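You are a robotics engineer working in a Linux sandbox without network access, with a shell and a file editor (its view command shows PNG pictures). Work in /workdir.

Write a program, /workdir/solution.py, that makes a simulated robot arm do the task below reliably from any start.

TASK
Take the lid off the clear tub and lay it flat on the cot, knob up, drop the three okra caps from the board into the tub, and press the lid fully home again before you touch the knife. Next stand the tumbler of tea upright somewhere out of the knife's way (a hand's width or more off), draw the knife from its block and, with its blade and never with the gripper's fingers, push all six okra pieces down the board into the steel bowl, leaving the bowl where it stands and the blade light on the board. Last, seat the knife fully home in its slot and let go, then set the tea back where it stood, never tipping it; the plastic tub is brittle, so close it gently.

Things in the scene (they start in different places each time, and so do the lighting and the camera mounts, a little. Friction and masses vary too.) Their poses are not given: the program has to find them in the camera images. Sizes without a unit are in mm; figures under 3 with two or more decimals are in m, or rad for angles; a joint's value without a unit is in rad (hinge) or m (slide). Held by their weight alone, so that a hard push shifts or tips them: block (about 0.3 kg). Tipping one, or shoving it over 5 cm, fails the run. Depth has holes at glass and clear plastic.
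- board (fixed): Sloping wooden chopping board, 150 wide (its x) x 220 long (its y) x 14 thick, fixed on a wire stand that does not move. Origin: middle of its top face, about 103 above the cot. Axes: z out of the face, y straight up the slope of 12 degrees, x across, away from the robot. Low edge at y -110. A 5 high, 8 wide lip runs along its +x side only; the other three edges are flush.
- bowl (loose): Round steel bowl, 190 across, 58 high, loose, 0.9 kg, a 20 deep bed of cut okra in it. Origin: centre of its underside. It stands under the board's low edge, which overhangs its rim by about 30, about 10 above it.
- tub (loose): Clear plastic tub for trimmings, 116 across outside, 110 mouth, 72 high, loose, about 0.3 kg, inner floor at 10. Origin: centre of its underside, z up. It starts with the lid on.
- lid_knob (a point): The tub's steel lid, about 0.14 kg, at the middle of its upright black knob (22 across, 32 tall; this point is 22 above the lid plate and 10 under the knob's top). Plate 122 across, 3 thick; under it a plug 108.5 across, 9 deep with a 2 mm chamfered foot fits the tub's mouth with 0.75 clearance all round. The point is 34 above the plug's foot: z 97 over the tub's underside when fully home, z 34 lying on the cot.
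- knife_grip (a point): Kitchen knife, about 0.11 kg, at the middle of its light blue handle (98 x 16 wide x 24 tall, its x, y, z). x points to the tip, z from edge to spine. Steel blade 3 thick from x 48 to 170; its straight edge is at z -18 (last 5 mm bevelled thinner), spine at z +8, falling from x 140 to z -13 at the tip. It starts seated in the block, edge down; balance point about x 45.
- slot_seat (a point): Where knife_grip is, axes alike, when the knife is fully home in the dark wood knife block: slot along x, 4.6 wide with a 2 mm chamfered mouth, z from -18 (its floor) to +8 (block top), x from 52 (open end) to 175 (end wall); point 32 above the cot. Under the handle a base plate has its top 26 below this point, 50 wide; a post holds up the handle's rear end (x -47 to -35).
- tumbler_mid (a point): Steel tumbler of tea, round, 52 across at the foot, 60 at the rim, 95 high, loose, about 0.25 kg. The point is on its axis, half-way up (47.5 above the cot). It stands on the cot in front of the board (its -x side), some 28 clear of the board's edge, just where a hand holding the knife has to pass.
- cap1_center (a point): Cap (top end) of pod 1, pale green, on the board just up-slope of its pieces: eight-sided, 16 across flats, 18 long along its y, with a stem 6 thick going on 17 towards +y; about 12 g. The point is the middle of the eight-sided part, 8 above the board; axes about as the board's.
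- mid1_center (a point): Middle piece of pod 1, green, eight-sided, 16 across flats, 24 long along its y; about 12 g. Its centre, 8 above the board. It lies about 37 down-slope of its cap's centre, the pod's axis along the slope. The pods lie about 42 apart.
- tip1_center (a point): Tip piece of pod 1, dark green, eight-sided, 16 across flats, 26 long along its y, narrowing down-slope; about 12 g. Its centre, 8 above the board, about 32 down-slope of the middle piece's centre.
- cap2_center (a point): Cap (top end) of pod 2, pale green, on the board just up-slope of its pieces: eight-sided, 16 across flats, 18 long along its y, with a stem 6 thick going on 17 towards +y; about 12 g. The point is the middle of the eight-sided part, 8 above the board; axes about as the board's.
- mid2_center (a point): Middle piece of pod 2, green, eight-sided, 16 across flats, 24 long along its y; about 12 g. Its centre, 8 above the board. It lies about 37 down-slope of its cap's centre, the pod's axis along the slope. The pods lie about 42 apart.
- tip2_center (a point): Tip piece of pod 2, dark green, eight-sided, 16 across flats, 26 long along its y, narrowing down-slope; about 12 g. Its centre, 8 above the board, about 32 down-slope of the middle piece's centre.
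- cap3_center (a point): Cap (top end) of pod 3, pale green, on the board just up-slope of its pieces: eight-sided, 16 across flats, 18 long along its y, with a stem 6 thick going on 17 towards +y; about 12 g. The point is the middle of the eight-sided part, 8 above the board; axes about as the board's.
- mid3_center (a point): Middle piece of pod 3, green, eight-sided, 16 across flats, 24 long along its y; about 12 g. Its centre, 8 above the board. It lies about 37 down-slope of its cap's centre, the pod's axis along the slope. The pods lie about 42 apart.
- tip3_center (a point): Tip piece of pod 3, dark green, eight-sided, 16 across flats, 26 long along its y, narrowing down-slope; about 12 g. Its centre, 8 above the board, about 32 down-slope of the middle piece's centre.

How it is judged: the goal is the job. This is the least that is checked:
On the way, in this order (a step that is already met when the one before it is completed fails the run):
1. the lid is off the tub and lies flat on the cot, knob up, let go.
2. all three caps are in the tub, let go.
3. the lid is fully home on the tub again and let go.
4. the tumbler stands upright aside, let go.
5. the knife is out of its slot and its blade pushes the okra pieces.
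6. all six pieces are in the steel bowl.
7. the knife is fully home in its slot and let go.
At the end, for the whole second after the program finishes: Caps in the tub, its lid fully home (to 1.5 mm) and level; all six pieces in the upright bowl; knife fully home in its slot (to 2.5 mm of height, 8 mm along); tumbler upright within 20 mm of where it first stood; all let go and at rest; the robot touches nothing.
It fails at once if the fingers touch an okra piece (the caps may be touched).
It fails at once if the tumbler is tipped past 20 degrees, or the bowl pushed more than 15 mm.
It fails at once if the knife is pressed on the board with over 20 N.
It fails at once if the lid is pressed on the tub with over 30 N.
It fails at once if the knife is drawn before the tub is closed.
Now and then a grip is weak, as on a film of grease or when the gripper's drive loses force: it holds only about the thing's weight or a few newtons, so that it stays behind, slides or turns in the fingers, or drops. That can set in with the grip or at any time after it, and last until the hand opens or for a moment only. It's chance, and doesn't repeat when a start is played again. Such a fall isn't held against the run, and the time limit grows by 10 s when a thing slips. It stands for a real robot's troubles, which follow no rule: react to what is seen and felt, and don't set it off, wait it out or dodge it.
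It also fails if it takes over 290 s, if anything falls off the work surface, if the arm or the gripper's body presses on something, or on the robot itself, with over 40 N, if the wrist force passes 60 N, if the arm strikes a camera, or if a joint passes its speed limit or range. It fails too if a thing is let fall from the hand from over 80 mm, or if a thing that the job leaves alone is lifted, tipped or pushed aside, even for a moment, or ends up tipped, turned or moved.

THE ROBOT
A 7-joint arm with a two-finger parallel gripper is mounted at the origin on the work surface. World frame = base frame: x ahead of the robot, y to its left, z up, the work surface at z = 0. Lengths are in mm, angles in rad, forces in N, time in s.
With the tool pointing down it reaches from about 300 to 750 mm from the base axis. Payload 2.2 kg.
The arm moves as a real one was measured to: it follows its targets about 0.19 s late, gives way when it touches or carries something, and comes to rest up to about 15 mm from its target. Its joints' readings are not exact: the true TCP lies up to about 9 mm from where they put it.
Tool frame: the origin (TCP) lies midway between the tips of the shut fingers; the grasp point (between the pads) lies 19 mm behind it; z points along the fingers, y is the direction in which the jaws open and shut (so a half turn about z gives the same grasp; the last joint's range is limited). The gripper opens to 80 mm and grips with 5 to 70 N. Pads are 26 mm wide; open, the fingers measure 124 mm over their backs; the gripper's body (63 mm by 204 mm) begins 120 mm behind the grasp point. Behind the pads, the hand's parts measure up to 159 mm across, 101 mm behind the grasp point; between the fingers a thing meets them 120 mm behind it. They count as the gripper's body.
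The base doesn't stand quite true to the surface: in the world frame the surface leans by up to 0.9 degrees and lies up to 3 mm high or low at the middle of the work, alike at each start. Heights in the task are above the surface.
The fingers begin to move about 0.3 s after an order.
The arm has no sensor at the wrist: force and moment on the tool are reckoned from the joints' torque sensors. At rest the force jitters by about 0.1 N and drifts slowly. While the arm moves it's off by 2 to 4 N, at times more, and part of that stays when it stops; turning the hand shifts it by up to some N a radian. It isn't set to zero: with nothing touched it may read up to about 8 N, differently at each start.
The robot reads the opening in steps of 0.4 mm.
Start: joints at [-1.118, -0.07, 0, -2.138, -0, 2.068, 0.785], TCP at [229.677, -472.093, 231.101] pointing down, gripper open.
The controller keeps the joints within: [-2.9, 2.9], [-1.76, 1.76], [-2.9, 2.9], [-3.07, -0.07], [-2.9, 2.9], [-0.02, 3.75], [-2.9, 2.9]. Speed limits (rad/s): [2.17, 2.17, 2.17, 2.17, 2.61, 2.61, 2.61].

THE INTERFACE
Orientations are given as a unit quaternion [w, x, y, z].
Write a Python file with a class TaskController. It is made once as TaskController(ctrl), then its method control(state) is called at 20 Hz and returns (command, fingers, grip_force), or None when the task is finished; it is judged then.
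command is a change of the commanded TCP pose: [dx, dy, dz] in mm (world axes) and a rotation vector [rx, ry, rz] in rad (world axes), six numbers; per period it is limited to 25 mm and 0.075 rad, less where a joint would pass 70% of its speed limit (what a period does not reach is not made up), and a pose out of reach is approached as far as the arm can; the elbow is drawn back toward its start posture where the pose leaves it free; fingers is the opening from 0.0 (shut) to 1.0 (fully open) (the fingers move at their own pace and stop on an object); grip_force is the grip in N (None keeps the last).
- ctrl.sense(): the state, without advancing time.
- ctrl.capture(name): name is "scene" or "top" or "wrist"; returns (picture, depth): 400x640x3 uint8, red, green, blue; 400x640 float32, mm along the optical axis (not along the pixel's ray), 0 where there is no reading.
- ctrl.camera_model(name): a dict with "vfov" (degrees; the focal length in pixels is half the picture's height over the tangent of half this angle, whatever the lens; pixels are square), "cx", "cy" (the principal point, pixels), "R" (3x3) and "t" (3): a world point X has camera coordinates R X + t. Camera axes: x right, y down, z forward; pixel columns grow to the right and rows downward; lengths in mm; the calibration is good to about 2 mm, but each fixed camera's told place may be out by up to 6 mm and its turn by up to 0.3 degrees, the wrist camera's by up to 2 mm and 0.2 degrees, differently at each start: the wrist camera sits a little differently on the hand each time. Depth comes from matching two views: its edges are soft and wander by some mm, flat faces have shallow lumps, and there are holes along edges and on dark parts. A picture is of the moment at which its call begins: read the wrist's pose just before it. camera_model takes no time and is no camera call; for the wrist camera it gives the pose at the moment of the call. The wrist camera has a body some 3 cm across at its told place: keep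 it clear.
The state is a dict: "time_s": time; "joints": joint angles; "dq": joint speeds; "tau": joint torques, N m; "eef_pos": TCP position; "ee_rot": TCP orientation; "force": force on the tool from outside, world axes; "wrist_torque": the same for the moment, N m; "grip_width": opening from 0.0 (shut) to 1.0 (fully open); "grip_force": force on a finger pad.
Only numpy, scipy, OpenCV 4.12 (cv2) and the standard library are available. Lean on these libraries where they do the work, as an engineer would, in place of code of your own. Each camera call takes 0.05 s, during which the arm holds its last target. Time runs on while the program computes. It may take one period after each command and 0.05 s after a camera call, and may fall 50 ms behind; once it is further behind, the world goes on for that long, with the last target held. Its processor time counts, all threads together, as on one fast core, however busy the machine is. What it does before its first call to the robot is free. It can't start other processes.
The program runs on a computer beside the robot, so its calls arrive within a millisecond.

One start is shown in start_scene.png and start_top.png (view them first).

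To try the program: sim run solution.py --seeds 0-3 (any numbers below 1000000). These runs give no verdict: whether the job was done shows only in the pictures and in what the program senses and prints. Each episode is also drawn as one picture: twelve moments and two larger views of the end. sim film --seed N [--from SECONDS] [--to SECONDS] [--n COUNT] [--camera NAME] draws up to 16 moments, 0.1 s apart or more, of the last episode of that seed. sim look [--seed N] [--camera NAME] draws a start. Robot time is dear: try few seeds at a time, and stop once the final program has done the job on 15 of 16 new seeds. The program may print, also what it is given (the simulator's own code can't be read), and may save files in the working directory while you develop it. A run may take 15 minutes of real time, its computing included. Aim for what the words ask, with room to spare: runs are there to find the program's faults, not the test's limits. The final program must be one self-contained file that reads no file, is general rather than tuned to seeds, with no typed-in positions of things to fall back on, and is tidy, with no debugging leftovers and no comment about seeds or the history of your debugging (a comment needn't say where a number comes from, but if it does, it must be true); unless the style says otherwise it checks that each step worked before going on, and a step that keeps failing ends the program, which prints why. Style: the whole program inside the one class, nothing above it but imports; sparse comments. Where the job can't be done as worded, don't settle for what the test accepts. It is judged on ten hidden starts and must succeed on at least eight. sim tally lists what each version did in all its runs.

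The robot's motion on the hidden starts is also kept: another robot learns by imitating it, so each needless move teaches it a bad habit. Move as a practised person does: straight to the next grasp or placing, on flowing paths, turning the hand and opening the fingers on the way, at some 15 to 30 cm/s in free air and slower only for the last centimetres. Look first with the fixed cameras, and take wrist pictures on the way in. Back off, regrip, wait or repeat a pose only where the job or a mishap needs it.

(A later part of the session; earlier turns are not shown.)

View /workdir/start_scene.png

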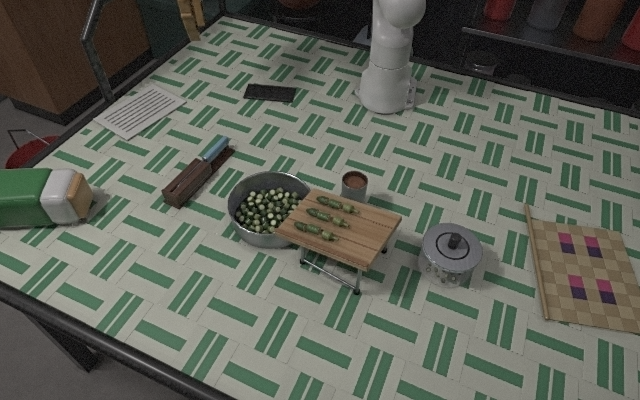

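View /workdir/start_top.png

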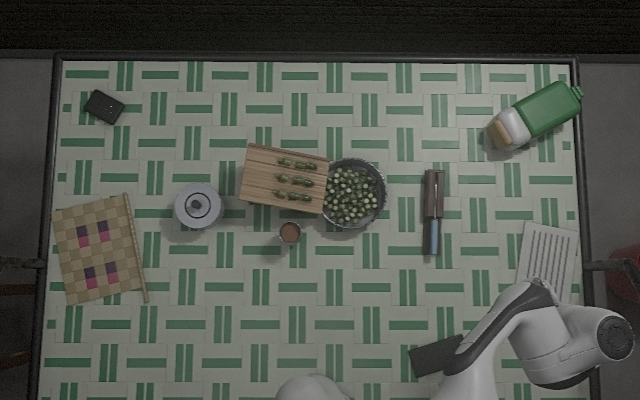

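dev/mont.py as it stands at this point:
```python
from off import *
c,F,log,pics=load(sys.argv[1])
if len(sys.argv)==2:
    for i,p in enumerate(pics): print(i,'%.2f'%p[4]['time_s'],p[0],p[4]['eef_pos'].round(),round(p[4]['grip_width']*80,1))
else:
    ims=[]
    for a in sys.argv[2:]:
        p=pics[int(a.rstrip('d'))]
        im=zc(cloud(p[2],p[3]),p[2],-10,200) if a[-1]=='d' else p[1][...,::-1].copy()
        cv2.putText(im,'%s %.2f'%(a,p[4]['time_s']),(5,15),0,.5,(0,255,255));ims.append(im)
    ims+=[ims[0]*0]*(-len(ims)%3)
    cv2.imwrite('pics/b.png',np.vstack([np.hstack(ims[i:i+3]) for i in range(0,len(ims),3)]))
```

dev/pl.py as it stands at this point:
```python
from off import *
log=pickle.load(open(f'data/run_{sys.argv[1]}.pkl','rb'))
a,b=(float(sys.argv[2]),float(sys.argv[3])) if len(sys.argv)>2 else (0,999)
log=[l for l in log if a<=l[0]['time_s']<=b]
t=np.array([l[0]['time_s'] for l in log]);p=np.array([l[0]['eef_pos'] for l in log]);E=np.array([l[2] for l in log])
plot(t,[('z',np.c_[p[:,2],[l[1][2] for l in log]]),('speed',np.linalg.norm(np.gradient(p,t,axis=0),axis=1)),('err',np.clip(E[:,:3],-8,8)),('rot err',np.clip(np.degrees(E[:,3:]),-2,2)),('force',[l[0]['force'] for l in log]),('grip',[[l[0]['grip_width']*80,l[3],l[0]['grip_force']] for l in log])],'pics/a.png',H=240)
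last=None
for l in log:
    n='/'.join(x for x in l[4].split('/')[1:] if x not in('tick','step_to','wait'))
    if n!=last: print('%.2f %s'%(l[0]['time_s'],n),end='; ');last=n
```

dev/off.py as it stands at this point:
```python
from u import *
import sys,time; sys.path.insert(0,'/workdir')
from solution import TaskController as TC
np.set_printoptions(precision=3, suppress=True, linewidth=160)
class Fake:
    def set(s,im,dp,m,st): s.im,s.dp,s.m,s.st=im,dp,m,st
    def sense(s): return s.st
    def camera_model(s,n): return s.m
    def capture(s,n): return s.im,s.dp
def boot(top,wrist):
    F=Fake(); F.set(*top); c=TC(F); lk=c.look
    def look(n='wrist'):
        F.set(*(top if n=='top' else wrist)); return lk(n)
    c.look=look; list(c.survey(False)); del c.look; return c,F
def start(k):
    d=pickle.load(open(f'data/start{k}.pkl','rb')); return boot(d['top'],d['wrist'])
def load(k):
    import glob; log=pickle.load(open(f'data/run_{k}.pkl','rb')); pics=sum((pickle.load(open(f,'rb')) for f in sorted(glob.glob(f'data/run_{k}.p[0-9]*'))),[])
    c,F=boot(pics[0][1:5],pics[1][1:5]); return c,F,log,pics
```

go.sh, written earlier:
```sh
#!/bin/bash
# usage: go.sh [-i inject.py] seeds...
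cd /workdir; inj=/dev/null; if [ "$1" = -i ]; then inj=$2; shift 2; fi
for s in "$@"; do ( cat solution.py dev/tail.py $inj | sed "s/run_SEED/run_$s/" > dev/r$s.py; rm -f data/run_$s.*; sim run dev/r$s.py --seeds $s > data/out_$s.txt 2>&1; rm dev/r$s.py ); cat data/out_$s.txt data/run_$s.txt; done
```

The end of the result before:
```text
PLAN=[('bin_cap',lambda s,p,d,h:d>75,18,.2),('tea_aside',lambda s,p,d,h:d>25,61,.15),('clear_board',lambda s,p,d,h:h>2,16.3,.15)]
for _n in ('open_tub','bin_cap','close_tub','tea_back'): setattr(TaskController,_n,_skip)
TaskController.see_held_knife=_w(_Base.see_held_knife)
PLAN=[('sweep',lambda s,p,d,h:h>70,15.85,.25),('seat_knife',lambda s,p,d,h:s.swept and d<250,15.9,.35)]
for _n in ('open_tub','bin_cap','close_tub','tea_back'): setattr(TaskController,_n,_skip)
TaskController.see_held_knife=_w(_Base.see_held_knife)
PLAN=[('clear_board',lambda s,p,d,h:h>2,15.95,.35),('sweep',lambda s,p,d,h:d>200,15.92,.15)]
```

```bash
cd /workdir && (cat dev/i_base.py; echo "PLAN=[('bin_cap',lambda s,p,d,h:d>105,18,.2),('close_tub',lambda s,p,d,h:d>55,27,.2)]") > dev/iD.py && (cat dev/i_base.py; echo "PLAN=[('bin_cap',lambda s,p,d,h:h>20,18,.2),('close_tub',lambda s,p,d,h:d>100,27,.2)]") > dev/iE.py && (dev/go.sh -i dev/iD.py 11 > /tmp/a.txt & dev/go.sh -i dev/iE.py 13 > /tmp/b.txt & wait; cat /tmp/a.txt /tmp/b.txt)
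```

```text
seed 11: ran (96.46 s, 0.21 s of it while the program computed)
  peaks (forces smoothed over 0.04 s; joint_speed as a share of its limit): {'wrist_N': 8.28, 'joint_speed': 0.5}
seed 11 drawn, picture: /workdir/pics/film_65_11.png
1 run
3.60   grasp 18.84 [-0.939 -0.288  0.078]
6.50   press left -0.78 err [ 0.249 -0.42 ] F [-3.457  3.241  7.791]
10.85   grasp 13.26 [ 0.515 -0.393 -0.391]
11.90 INJECT bin_cap
12.20   FORCE DIP 1.02
12.60 bin_cap: it slipped out of the fingers; trying again
20.75   grasp 11.86 [ 1.329 -2.211 -0.379]
28.55   grasp 13.26 [-0.015 -0.022  0.06 ]
36.15   grasp 13.26 [-0.361 -0.216 -0.249]
37.30   FORCE DIP 7.92
42.65   grasp 17.09 [ 0.578 -1.109 -0.193]
44.05 INJECT close_tub
44.35   FORCE DIP 7.53
44.40   FORCE DIP 0.00
44.85 close_tub: it slipped out of the fingers; trying again
46.50   lid [ -4.883 -11.811   7.906] 14.35
49.10   grasp 17.09 [-2.055  0.883 -0.757]
52.70 close_tub: the hand would not line up; trying again
56.40   press left 6.06 err [0.205 0.547] F [-3.164  0.618  5.399]
56.40   lid [0.496 0.217 6.159] 1.21
57.00   press left 6.06 err [-1.211  0.502] F [-2.687 -1.136  6.247]
57.00   lid [0.43  1.652 6.181] 1.08
58.90   press left 5.81 err [-0.319  0.557] F [-0.256 -1.446  4.33 ]
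58.90   lid [ 0.607 -0.131  5.895] 1.25
60.95   press left -0.07 err [0.596 0.071] F [-0.655  0.312  5.779]
60.95   lid [ 0.125 -0.691  0.018] 0.11
61.40   lid [ 0.145 -0.51   0.094] 0.09
65.75   grasp 55.11 [ 0.302 -0.724 -1.107]
69.40   press left -0.05 err [-0.241  0.203] F [-1.424 -1.191  6.47 ]
74.40   grasp 13.26 [ 0.18  -0.409 -0.404]
84.97   press left -0.82 err [-0.619 -0.816] F [-2.76   0.66   7.637]
85.52   knife [-0.505 -0.34  -0.005]
89.92   grasp 55.11 [ 0.245 -0.713 -1.005]
93.47   press left 0.98 err [-0.305 -0.288] F [-0.694  0.008  4.671]
93.47   tea off [0.27  0.335]
seed 13: ran (97.35 s, 0.4 s of it while the program computed)
  peaks (forces smoothed over 0.04 s; joint_speed as a share of its limit): {'wrist_N': 17.87, 'joint_speed': 0.38}
seed 13 drawn, picture: /workdir/pics/film_64_13.png
1 run
3.50   grasp 18.84 [-0.031 -0.379  0.075]
5.45   FORCE DIP 21.19
5.50   FORCE DIP 13.94
6.05   press left 8.33 err [1.354 0.399] F [-0.225 -0.066  2.891]
10.30   grasp 11.51 [ 0.018 -0.157 -0.379]
10.95 INJECT bin_cap
11.25   FORCE DIP 5.44
11.30   FORCE DIP 0.00
11.65 bin_cap: it slipped out of the fingers; trying again
16.90 bin_cap: the fingers shut to 0 mm, not about 16; trying again
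23.15   grasp 17.09 [-0.664  4.178 -0.084]
23.80   FORCE DIP 9.67
23.85 bin_cap: it slipped out of the fingers; trying again
28.15   grasp 16.74 [ 2.22   2.751 -0.68 ]
28.85   FORCE DIP 0.10
28.90 bin_cap: it slipped out of the fingers; trying again
32.70   grasp 11.16 [ 0.326  0.403 -0.556]
40.45   grasp 11.86 [ 0.022 -0.894  0.35 ]
43.35   FORCE DIP 4.53
43.40   FORCE DIP 1.24
48.40   grasp 11.51 [-0.142 -0.177 -0.152]
55.00   grasp 17.09 [ 0.252 -0.197 -0.842]
56.70 INJECT close_tub
57.05   FORCE DIP 0.00
57.45 close_tub: it slipped out of the fingers; trying again
59.15   lid [ 2.844 -2.236  1.972] 0.23
61.60   grasp 17.09 [ 0.372 -0.105  0.016]
63.80   press left -0.20 err [0.371 0.33 ] F [-3.391  0.538 10.243]
63.80   lid [ 0.296 -0.479  0.104] 0.08
64.25   lid [ 0.402 -0.384  0.139] 0.13
68.40   grasp 55.46 [ 0.942 -0.359 -1.204]
71.70   press left 0.19 err [0.394 0.458] F [-1.176  1.369  5.733]
76.10   grasp 12.91 [ 0.332  0.211 -0.71 ]
86.38   press left -2.84 err [-0.665 -0.569] F [-3.426  0.377  7.553]
86.92   knife [-0.079 -0.282 -0.006]
90.97   grasp 55.46 [ 0.313 -0.068 -0.891]
94.17   press left 1.01 err [-0.31  -0.585] F [-1.765  0.458  4.884]
94.17   tea off [0.28  0.665]
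```

```bash
cd /workdir && python3 dev/mont.py 13 | sed -n 10,45p; python3 dev/pl.py 11 43 62; python3 dev/mont.py 11 | sed -n 18,70p
```

View /workdir/pics/a.png

```text
9 6.45 job/open_tub/park_lid/look [ 449. -212.   32.] 24.8
10 8.10 job/bin_cap/take_cap/reach/look [537. -28. 177.] 33.8
11 8.35 job/bin_cap/take_cap/reach/look [561.  26. 178.] 33.8
12 8.65 job/bin_cap/take_cap/reach/look [580.  69. 160.] 33.8
13 12.95 job/bin_cap/take_stray/overlook/look [569. -10. 200.] 0.3
14 13.50 job/bin_cap/take_stray/reach/look [554. -43. 183.] 0.3
15 13.85 job/bin_cap/take_stray/reach/look [532. -88. 127.] 6.6
16 14.05 job/bin_cap/take_stray/reach/look [530. -92.  86.] 25.8
17 19.10 job/bin_cap/take_stray/overlook/look [530. -12. 194.] 0.3
18 19.90 job/bin_cap/take_stray/overlook/look [574. -53. 196.] 0.3
19 20.55 job/bin_cap/take_stray/overlook/look [603. -48. 200.] 0.3
20 21.10 job/bin_cap/take_stray/reach/look [575. -63. 183.] 0.3
21 21.45 job/bin_cap/take_stray/reach/look [530. -89. 126.] 6.6
22 21.65 job/bin_cap/take_stray/reach/look [525. -90.  87.] 25.8
23 25.60 job/bin_cap/take_stray/overlook/look [529. -21. 197.] 27.6
24 26.15 job/bin_cap/take_stray/reach/look [527. -52. 188.] 27.6
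25 26.50 job/bin_cap/take_stray/reach/look [ 531. -105.  127.] 29.6
26 26.70 job/bin_cap/take_stray/reach/look [ 531. -105.   87.] 30.0
27 30.05 job/bin_cap/take_stray/overlook/look [531. -20. 199.] 0.3
28 30.70 job/bin_cap/take_stray/reach/look [568. -43. 180.] 0.3
29 31.00 job/bin_cap/take_stray/reach/look [593. -66. 130.] 6.6
30 31.25 job/bin_cap/take_stray/reach/look [599. -69.  87.] 28.6
31 34.30 job/bin_cap/reach/look [ 569. -238.  166.] 11.2
32 34.65 job/bin_cap/reach/look [ 555. -316.  151.] 11.2
33 34.90 job/bin_cap/reach/look [ 549. -345.  113.] 11.2
34 36.10 job/bin_cap/look [ 553. -345.   53.] 33.5
35 37.85 job/bin_cap/take_cap/reach/look [604. -47. 175.] 33.8
36 38.15 job/bin_cap/take_cap/reach/look [612.  23. 175.] 33.8
37 38.40 job/bin_cap/take_cap/reach/look [618.  63. 157.] 33.8
38 42.35 job/bin_cap/reach/look [ 555. -237.  168.] 11.9
39 42.70 job/bin_cap/reach/look [ 539. -316.  150.] 11.9
40 42.95 job/bin_cap/reach/look [ 531. -343.  112.] 11.9
41 44.20 job/bin_cap/look [ 535. -345.   54.] 33.8
42 46.00 job/bin_cap/take_cap/reach/look [627. -44. 181.] 33.8
43 46.25 job/bin_cap/take_cap/reach/look [645.  12. 177.] 33.8
44 46.55 job/bin_cap/take_cap/reach/look [660.  60. 158.] 33.8
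43.00 close_tub/reach; 44.85 close_tub/find_lid/back_off/release/release; 45.30 close_tub/find_lid/back_off/glide; 45.50 close_tub/find_lid/overlook/glide; 46.05 close_tub/find_lid/overlook/arrive; 46.50 close_tub/take_lid/reach; 48.10 close_tub/take_lid/reach/glide; 48.15 close_tub/take_lid/pick/arrive; 48.35 close_tub/take_lid/pick/grasp/grasp; 49.10 close_tub/take_lid/pick; 49.40 close_tub/glide; 49.55 close_tub/reach; 52.70 close_tub/glide; 52.95 close_tub/reach; 55.55 close_tub/reach/glide; 55.60 close_tub/press/press; 57.00 close_tub/glide; 57.15 close_tub/arrive; 58.00 close_tub/press/press; 58.90 close_tub/glide; 59.05 close_tub/arrive; 59.75 close_tub/press/press; 60.95 close_tub/release/release; 61.40 close_tub/glide; 61.55 tea_aside/move_tea/reach; 17 18.60 job/bin_cap/take_stray/reach/look [535. -87.  84.] 30.0
18 22.80 job/bin_cap/reach/look [ 553. -227.  166.] 11.9
19 23.35 job/bin_cap/reach/look [ 563. -317.  151.] 11.9
20 23.65 job/bin_cap/reach/look [ 563. -333.  109.] 11.9
21 24.85 job/bin_cap/look [ 568. -337.   52.] 33.8
22 26.45 job/bin_cap/take_cap/reach/look [577. -75. 171.] 33.8
23 26.75 job/bin_cap/take_cap/reach/look [580.  -3. 168.] 33.8
24 27.00 job/bin_cap/take_cap/reach/look [581.  41. 157.] 33.8
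25 30.35 job/bin_cap/reach/look [ 561. -227.  165.] 13.3
26 30.75 job/bin_cap/reach/look [ 550. -316.  145.] 13.3
27 30.95 job/bin_cap/reach/look [ 546. -335.  112.] 13.3
28 32.20 job/bin_cap/look [ 550. -338.   52.] 33.8
29 33.85 job/bin_cap/take_cap/reach/look [603. -68. 176.] 33.8
30 34.10 job/bin_cap/take_cap/reach/look [612. -10. 177.] 33.8
31 34.40 job/bin_cap/take_cap/reach/look [621.  38. 156.] 33.8
32 37.95 job/bin_cap/reach/look [ 557. -223.  166.] 14.0
33 38.35 job/bin_cap/reach/look [ 536. -313.  148.] 14.0
34 38.55 job/bin_cap/reach/look [ 529. -335.  115.] 14.0
35 39.80 job/bin_cap/look [ 532. -338.   52.] 33.8
36 40.15 job/close_tub/take_lid/reach/look [ 530. -335.   88.] 33.8
37 40.70 job/close_tub/take_lid/reach/look [ 439. -278.  116.] 33.8
38 41.00 job/close_tub/take_lid/reach/look [ 411. -262.   79.] 46.0
39 42.65 job/close_tub/take_lid/pick/measure/look [ 410. -261.   24.] 17.1
40 43.85 job/close_tub/reach/look [ 433. -273.  131.] 17.1
41 44.25 job/close_tub/reach/look [ 498. -308.  142.] 17.1
42 44.65 job/close_tub/reach/look [ 546. -336.  132.] 24.8
43 46.50 job/close_tub/find_lid/overlook/look [ 549. -263.  196.] 24.8
44 46.65 job/close_tub/take_lid/reach/look [ 549. -259.  196.] 24.8
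45 47.10 job/close_tub/take_lid/reach/look [ 549. -300.  186.] 24.8
46 47.30 job/close_tub/take_lid/reach/look [ 546. -331.  150.] 24.8
47 49.10 job/close_tub/take_lid/pick/measure/look [ 538. -333.   97.] 17.1
48 49.55 job/close_tub/reach/look [ 539. -334.   99.] 17.1
49 52.95 job/close_tub/reach/look [ 547. -337.  104.] 17.1
50 56.40 job/close_tub/look [ 550. -338.   97.] 17.1
51 57.00 job/close_tub/look [ 550. -338.   97.] 17.1
52 58.00 job/close_tub/look [ 548. -338.  103.] 17.1
53 58.90 job/close_tub/look [ 547. -339.   97.] 17.1
54 59.75 job/close_tub/look [ 548. -339.  104.] 17.1
55 60.95 job/close_tub/look [ 548. -338.   91.] 17.1
56 61.40 job/close_tub/look [ 548. -338.   91.] 23.4
57 63.05 job/tea_aside/move_tea/reach/look [482. -70. 153.] 79.9
58 63.40 job/tea_aside/move_tea/reach/look [460.  13. 150.] 79.9
59 63.70 job/tea_aside/move_tea/reach/look [445.  66. 125.] 79.9
60 65.75 job/tea_aside/move_tea/pick/measure/look [453.  66.  52.] 55.1
61 66.10 job/tea_aside/move_tea/wait/tick/mind/look [453.  66.  53.] 55.1
62 66.35 job/tea_aside/move_tea/look [451.  66.  59.] 55.1
63 66.65 job/tea_aside/move_tea/reach/tick/mind/look [451.  64.  69.] 55.1
64 66.95 job/tea_aside/move_tea/reach/tick/mind/look [433.  38.  68.] 55.1
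65 67.15 job/tea_aside/move_tea/reach/look [417.  12.  69.] 55.1
66 67.45 job/tea_aside/move_tea/reach/tick/mind/look [391. -28.  70.] 55.1
67 67.60 job/tea_aside/move_tea/reach/look [379. -47.  70.] 55.1
68 67.85 job/tea_aside/move_tea/reach/look [362. -73.  71.] 55.1
69 68.15 job/tea_aside/move_tea/reach/tick/mind/look [352. -91.  68.] 55.1
```

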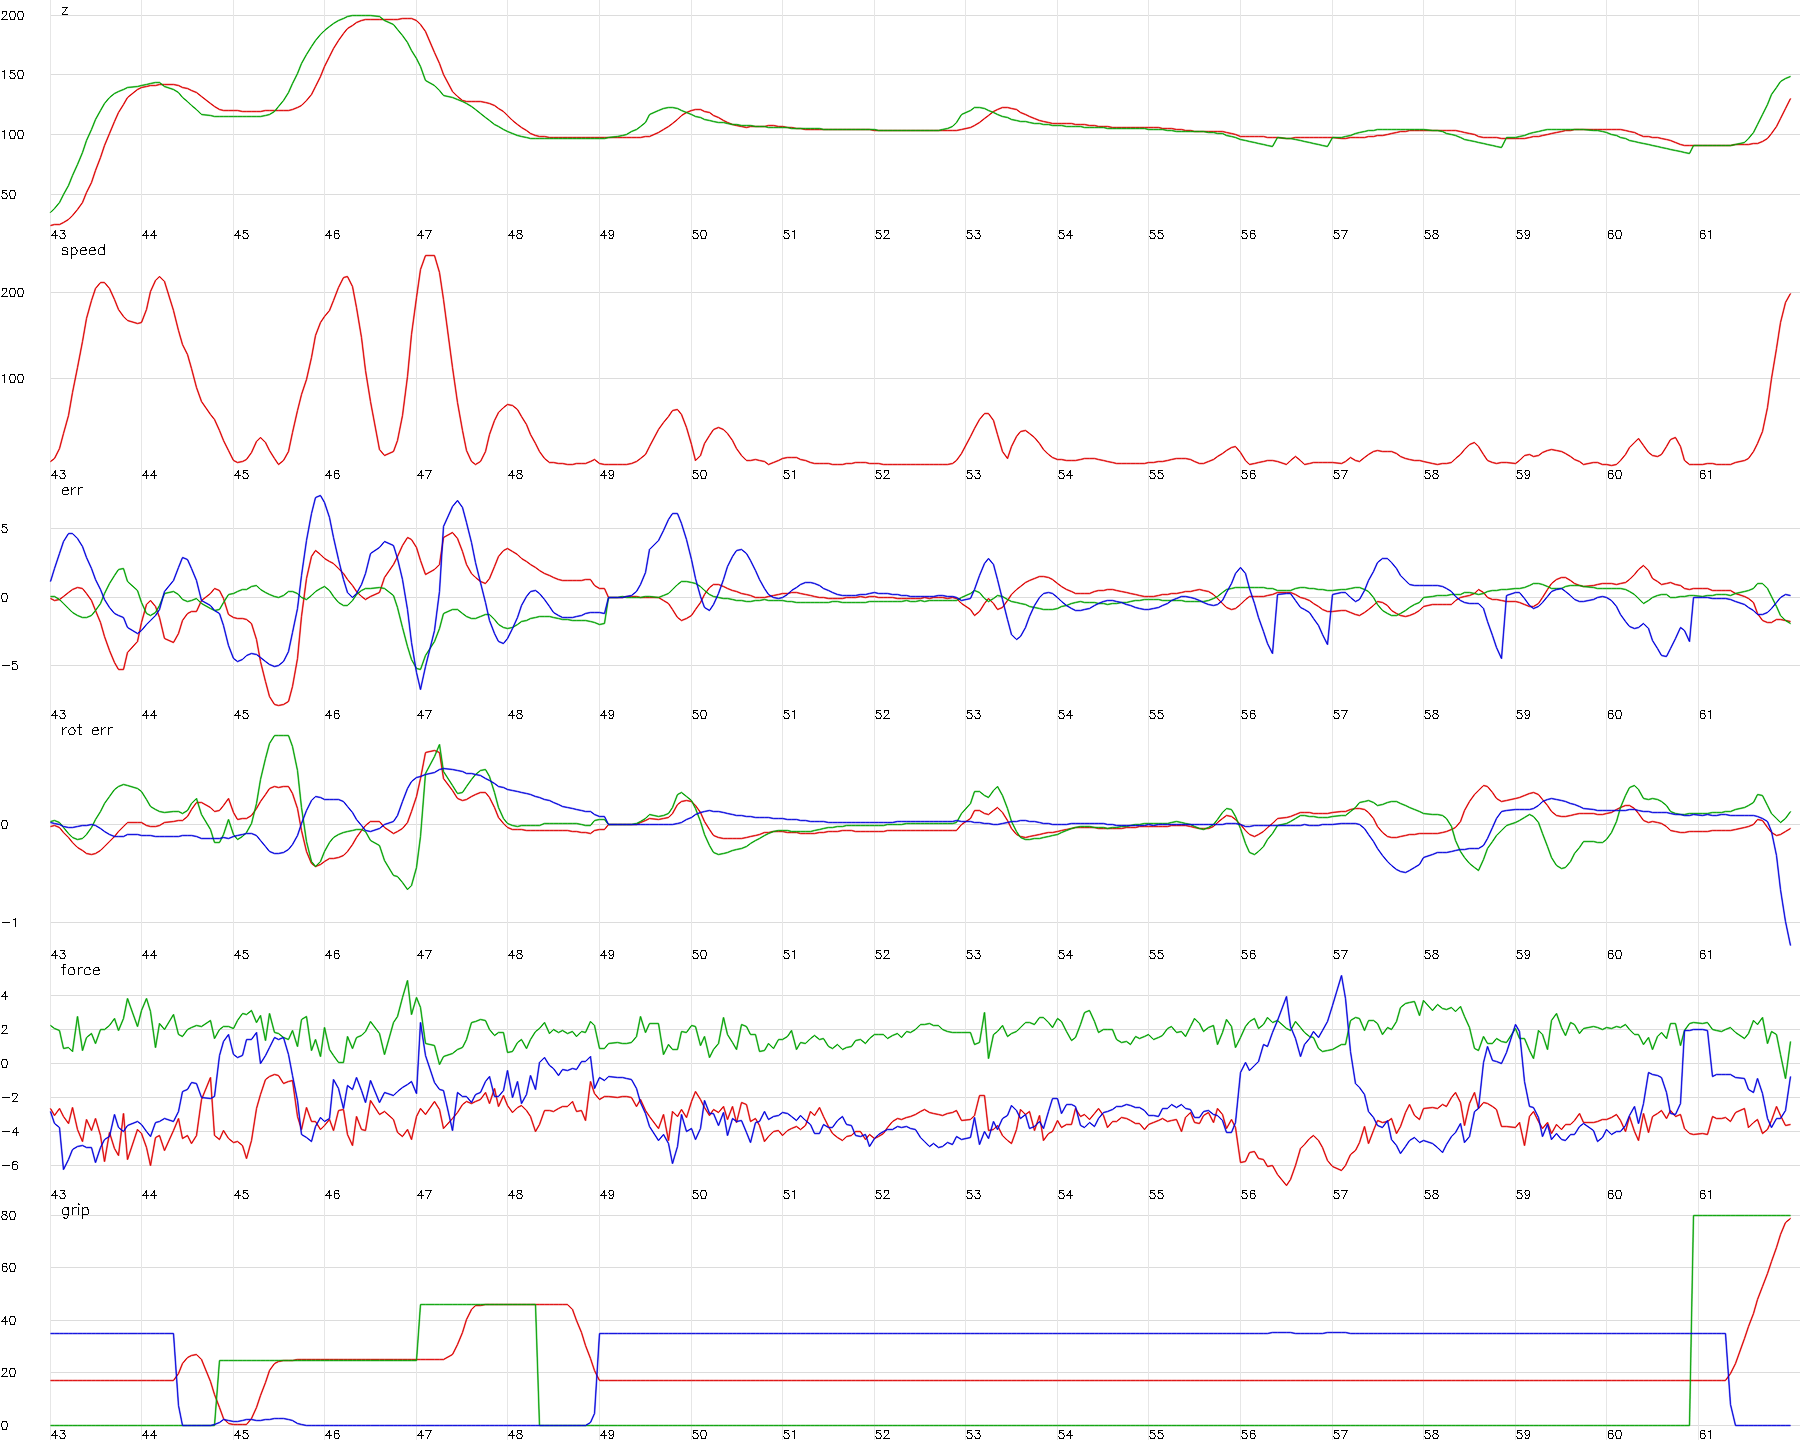

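```bash
cd /workdir && python3 dev/mont.py 13 12 13 16 17 19 22 23 26 27 30 35 -3; python3 dev/pl.py 13 10 34
```

View /workdir/pics/b.png

View /workdir/pics/a.png

```text
10.00 bin_cap/take_cap/pick/grasp/grasp; 10.30 bin_cap/take_cap/pick; 10.55 bin_cap/reach; 11.65 bin_cap/take_stray/back_off/glide; 11.95 bin_cap/take_stray/overlook/glide; 12.55 bin_cap/take_stray/overlook/arrive; 12.95 bin_cap/take_stray/reach; 14.55 bin_cap/take_stray/reach/glide; 14.60 bin_cap/take_stray/pick/arrive; 16.10 bin_cap/take_stray/pick/grasp/grasp; 16.90 bin_cap/take_stray/back_off/glide; 17.20 bin_cap/take_stray/overlook/glide; 18.10 bin_cap/take_stray/overlook/arrive; 19.10 bin_cap/take_stray/overlook/glide; 19.45 bin_cap/take_stray/overlook/arrive; 19.90 bin_cap/take_stray/overlook/glide; 20.10 bin_cap/take_stray/overlook/arrive; 20.55 bin_cap/take_stray/reach; 22.15 bin_cap/take_stray/reach/glide; 22.20 bin_cap/take_stray/pick/arrive; 22.55 bin_cap/take_stray/pick/grasp/grasp; 23.15 bin_cap/take_stray/pick; 23.40 bin_cap/reach; 23.85 bin_cap/take_stray/back_off/release/release; 24.35 bin_cap/take_stray/back_off/glide; 24.65 bin_cap/take_stray/overlook/glide; 25.15 bin_cap/take_stray/overlook/arrive; 25.60 bin_cap/take_stray/reach; 27.20 bin_cap/take_stray/reach/glide; 27.25 bin_cap/take_stray/pick/arrive; 27.50 bin_cap/take_stray/pick/grasp/grasp; 28.15 bin_cap/take_stray/pick; 28.40 bin_cap/reach; 28.90 bin_cap/take_stray/back_off/glide; 29.20 bin_cap/take_stray/overlook/glide; 29.70 bin_cap/take_stray/overlook/arrive; 30.05 bin_cap/take_stray/reach; 31.75 bin_cap/take_stray/reach/glide; 31.80 bin_cap/take_stray/pick/arrive; 32.05 bin_cap/take_stray/pick/grasp/grasp; 32.70 bin_cap/take_stray/pick; 32.90 bin_cap/reach;
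```

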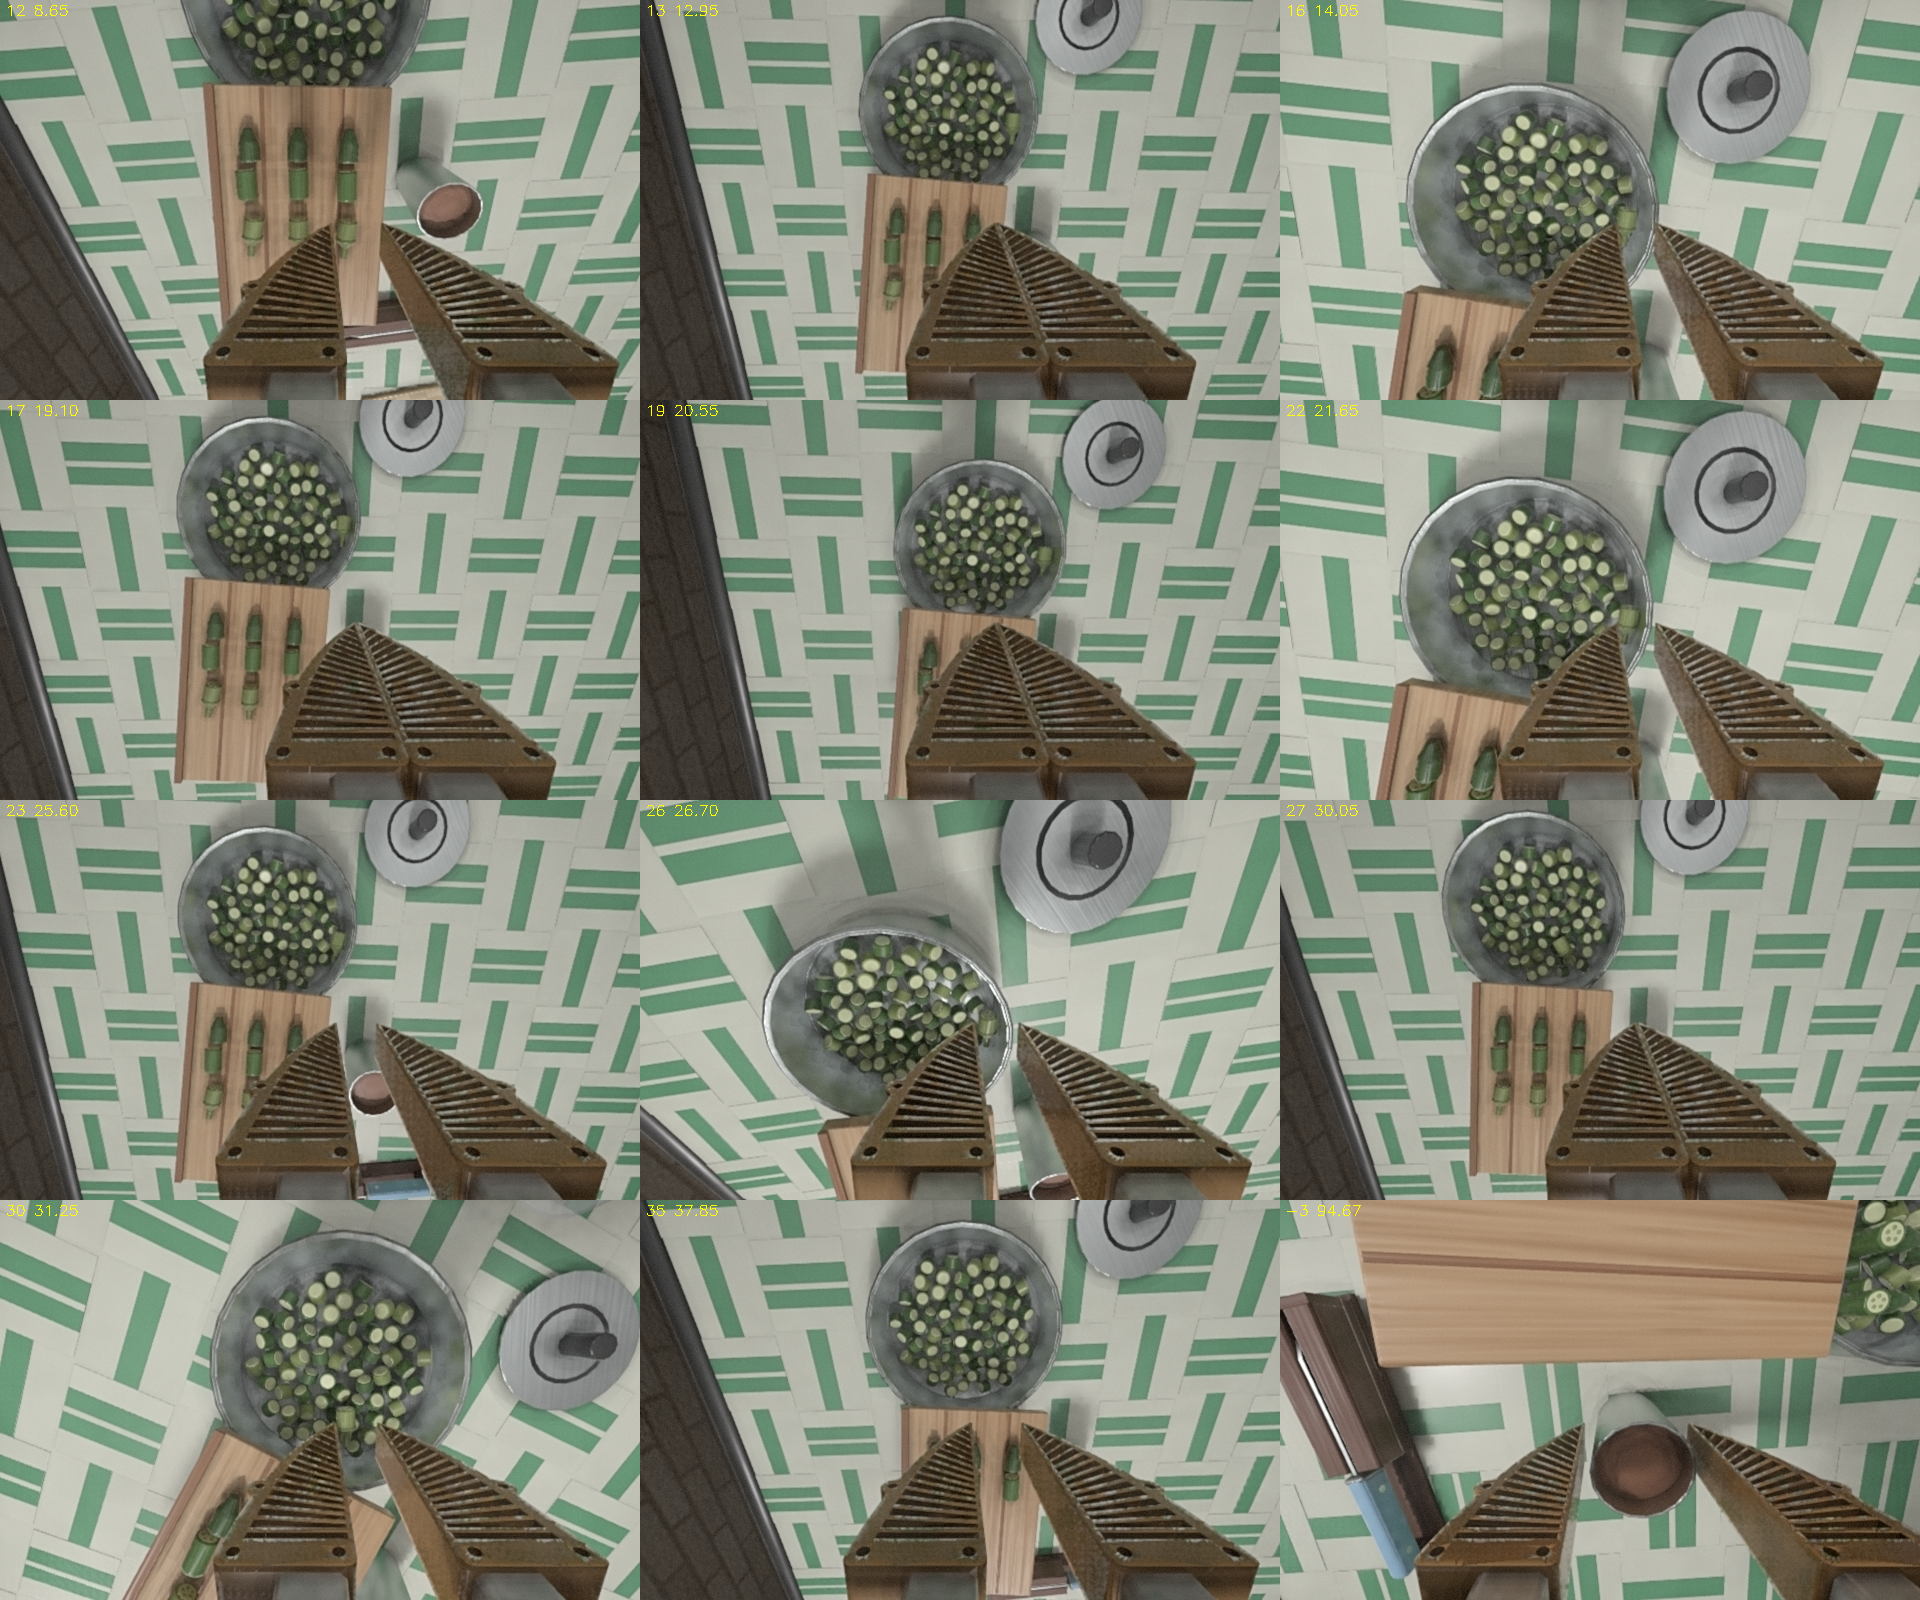

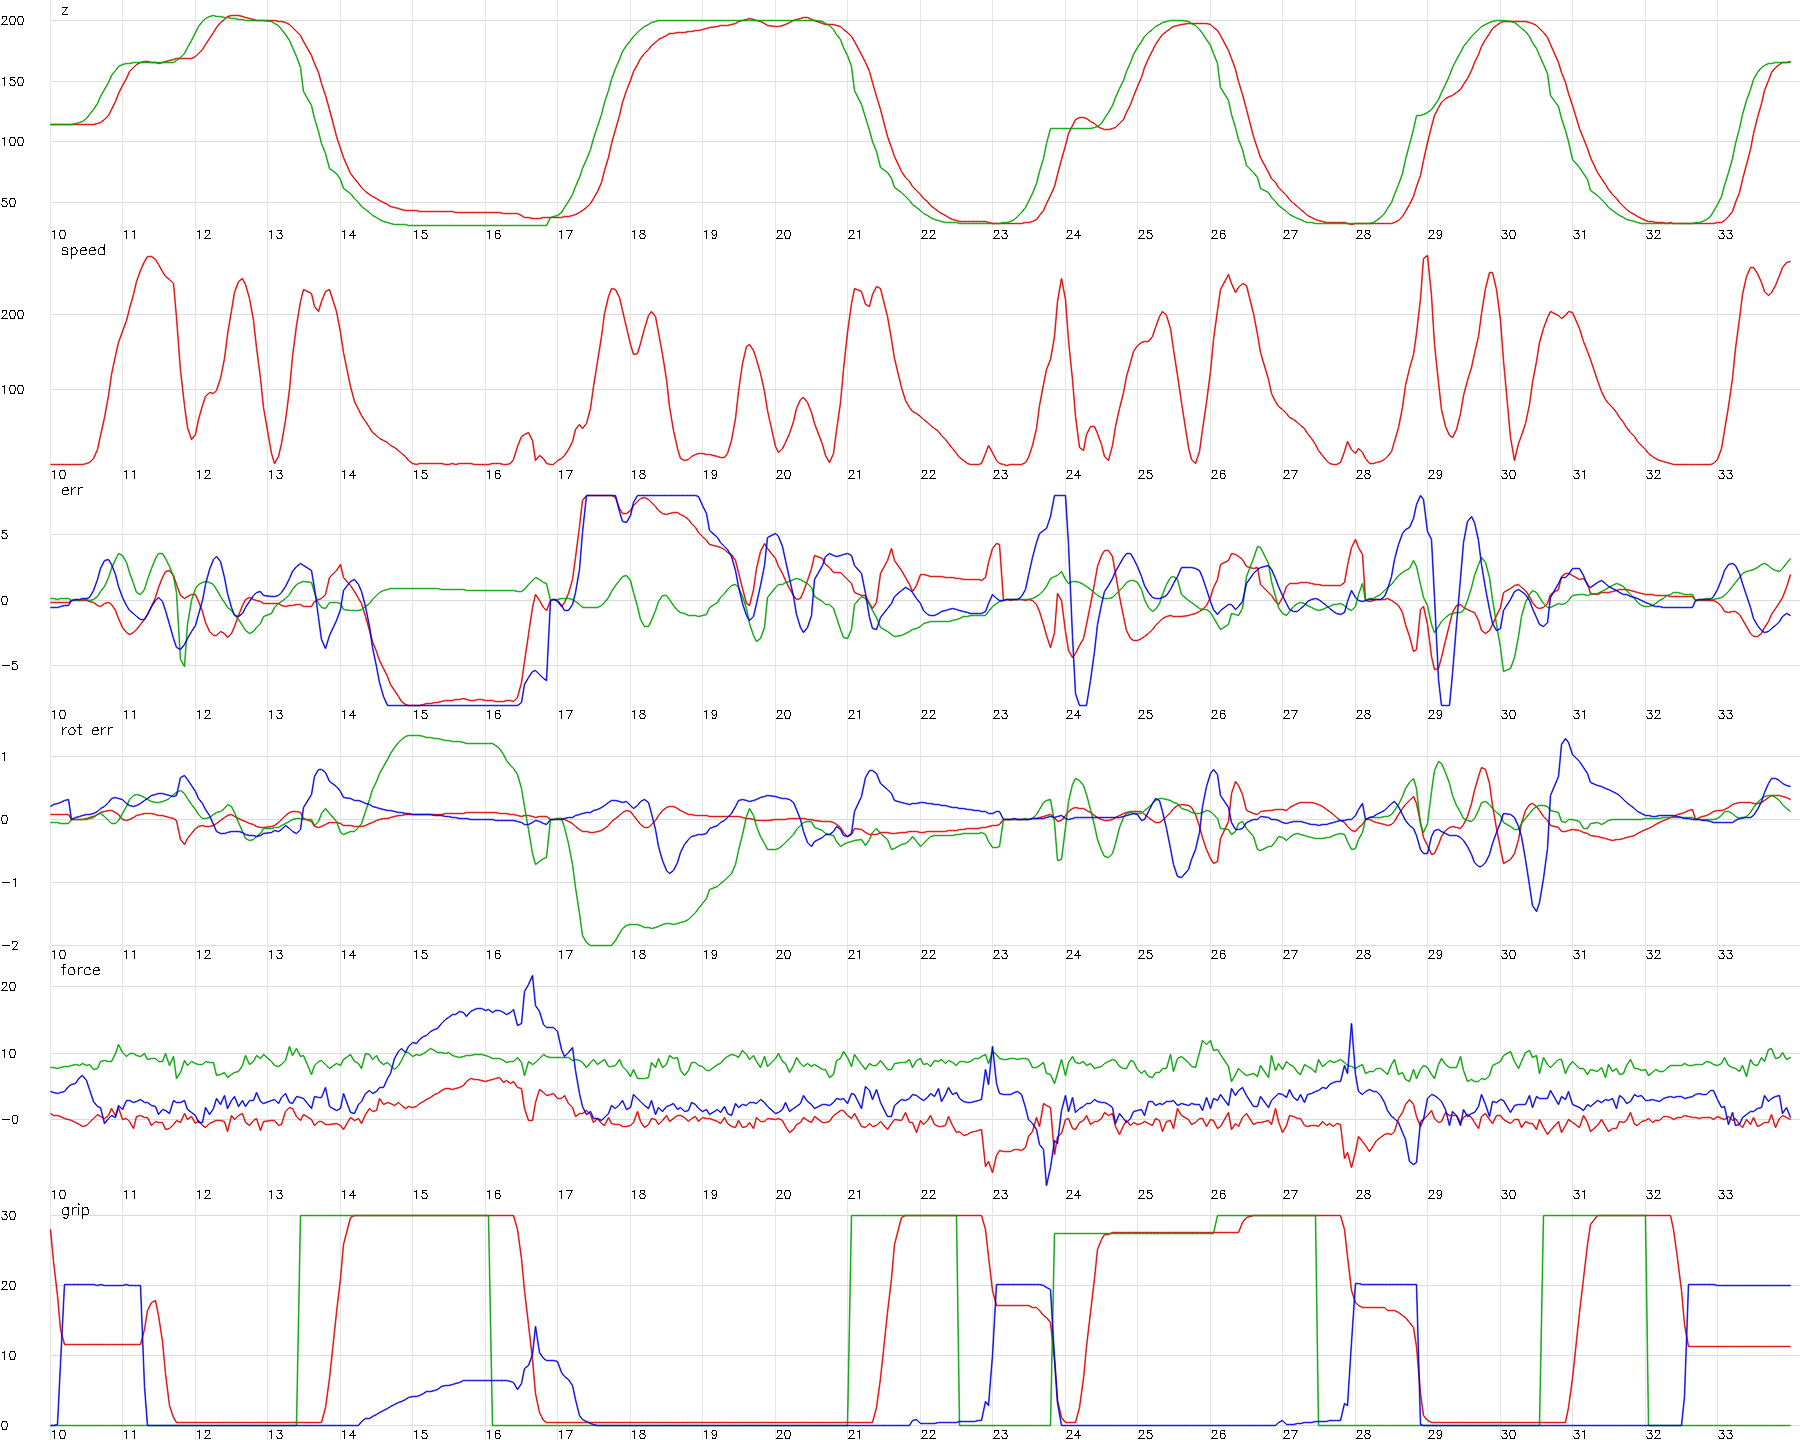

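```bash
cd /workdir && mkdir -p keep && cp data/run_13.* data/run_11.* keep/ && cat > dev/bw.py <<'E'
from off import *
for k,ids in (('13',(13,15,16,17,19,22,23,27,30)),('11',(13,14,15,16,17))):
  c,F,log,pics=load(k); c.home=c.lid
  for i in ids:
    p=pics[i]; F.set(*p[1:5]); c.mount=p[5]; v=c.look()
    try: c.board=c.see_board(v)
    except c.Mishap: pass
    cot=c.ground(v,v.hand[:3,3]); b=c.to_world(c.board,[0,-175,0]); fr=c.frame(c.to_world(cot,c.to_local(cot,b)*[1,1,0]),cot[:3,2],c.board[:3,0])
    q=c.points(v,fr,(-125,-125,3),(125,125,70))[0]
    rim=q[(q[:,2]>52)&(q[:,2]<63)&(q[:,1]<55)]
    try: ce=c.circle(rim,92,np.zeros(2),2,.3,'b')
    except Exception as e: print(k,i,e,len(rim)); continue
    r=c.apart(q,ce); m=q[:,1]<55
    prof=[np.median(q[m&(abs(r-R)<1.5),2]).round() if (m&(abs(r-R)<1.5)).any() else -1 for R in range(56,100,4)]
    st=[(np.round(c.to_local(fr,c.to_world(s[0],[*s[1],0]))-[*ce,0]),round(float(s[2]),2)) for s in c.see_strays(v)]
    print(k,i,ce,len(rim),np.array(prof),st)
E
python3 dev/bw.py; python3 dev/mont.py 11 12 13 14 15 16 17
```

View /workdir/pics/b.png

```text
13 13 [-4.71  -1.246] 2463 [16. 17. 15. 18. 18. 16.  8.  4. 13. 51. 56.] [(array([-74.,  -1.,  20.]), -1.47)]
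13 15 [-5.134  0.221] 2877 [17. 18. 17. 18. 18. 15.  8.  4. 16. 55. 55.] [(array([-74.,  -2.,  20.]), -1.53)]
13 16 [-5.258  0.968] 4482 [18. 18. 17. 19. 18. 17. 10.  4. 15. 52. 56.] [(array([-74.,  -2.,  20.]), -1.54)]
13 17 [-5.542 -0.839] 2628 [17. 17. 16. 18. 18. 15.  9.  4. 13. 50. 56.] []
13 19 [-3.669 -1.44 ] 2065 [16. 17. 16. 17. 17. 14.  8.  5. 17. 53. 55.] [(array([-77.,  -2.,  20.]), -1.44)]
13 22 [-7.636  1.521] 4642 [17. 18. 17. 18. 18. 17. 10.  4. 16. 52. 56.] []
13 23 [ 1.17  -2.173] 2350 [17. 17. 16. 17. 18. 16. 11.  4. 13. 50. 55.] [(array([-79.,   9.,  20.]), 1.41)]
13 27 [13.623 -7.964] 2607 [17. 17. 17. 18. 17. 14.  7.  4. 13. 51. 55.] [(array([-28.,  35.,  20.]), -1.13)]
13 30 [14.681 -6.482] 5451 [18. 18. 18. 19. 18. 16.  7.  4. 14. 54. 57.] [(array([-27.,  34.,  20.]), -1.16)]
11 13 [ 6.802 -7.965] 1281 [18. 17. 16. 17. 15. 13.  5.  4. 15. 51. 49.] []
11 14 [-3.262 -1.882] 2026 [17. 17. 17. 17. 17. 14.  6.  4. 11. 52. 55.] [(array([-27.,  55.,  20.]), 0.03)]
11 15 [-4.153  1.364] 2350 [17. 17. 17. 17. 16. 14.  7.  4. 13. 53. 55.] [(array([-28.,  55.,  20.]), 0.03)]
11 16 [-2.202  1.24 ] 3281 [18. 18. 17. 18. 16. 16.  6.  4. 19. 56. 54.] [(array([-29.,  54.,  20.]), 0.03)]
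11 17 [-3.574  1.571] 5909 [18. 19. 18. 19. 17. 15.  5.  4. 18. 56. 56.] [(array([-28.,  54.,  20.]), 0.06)]
```

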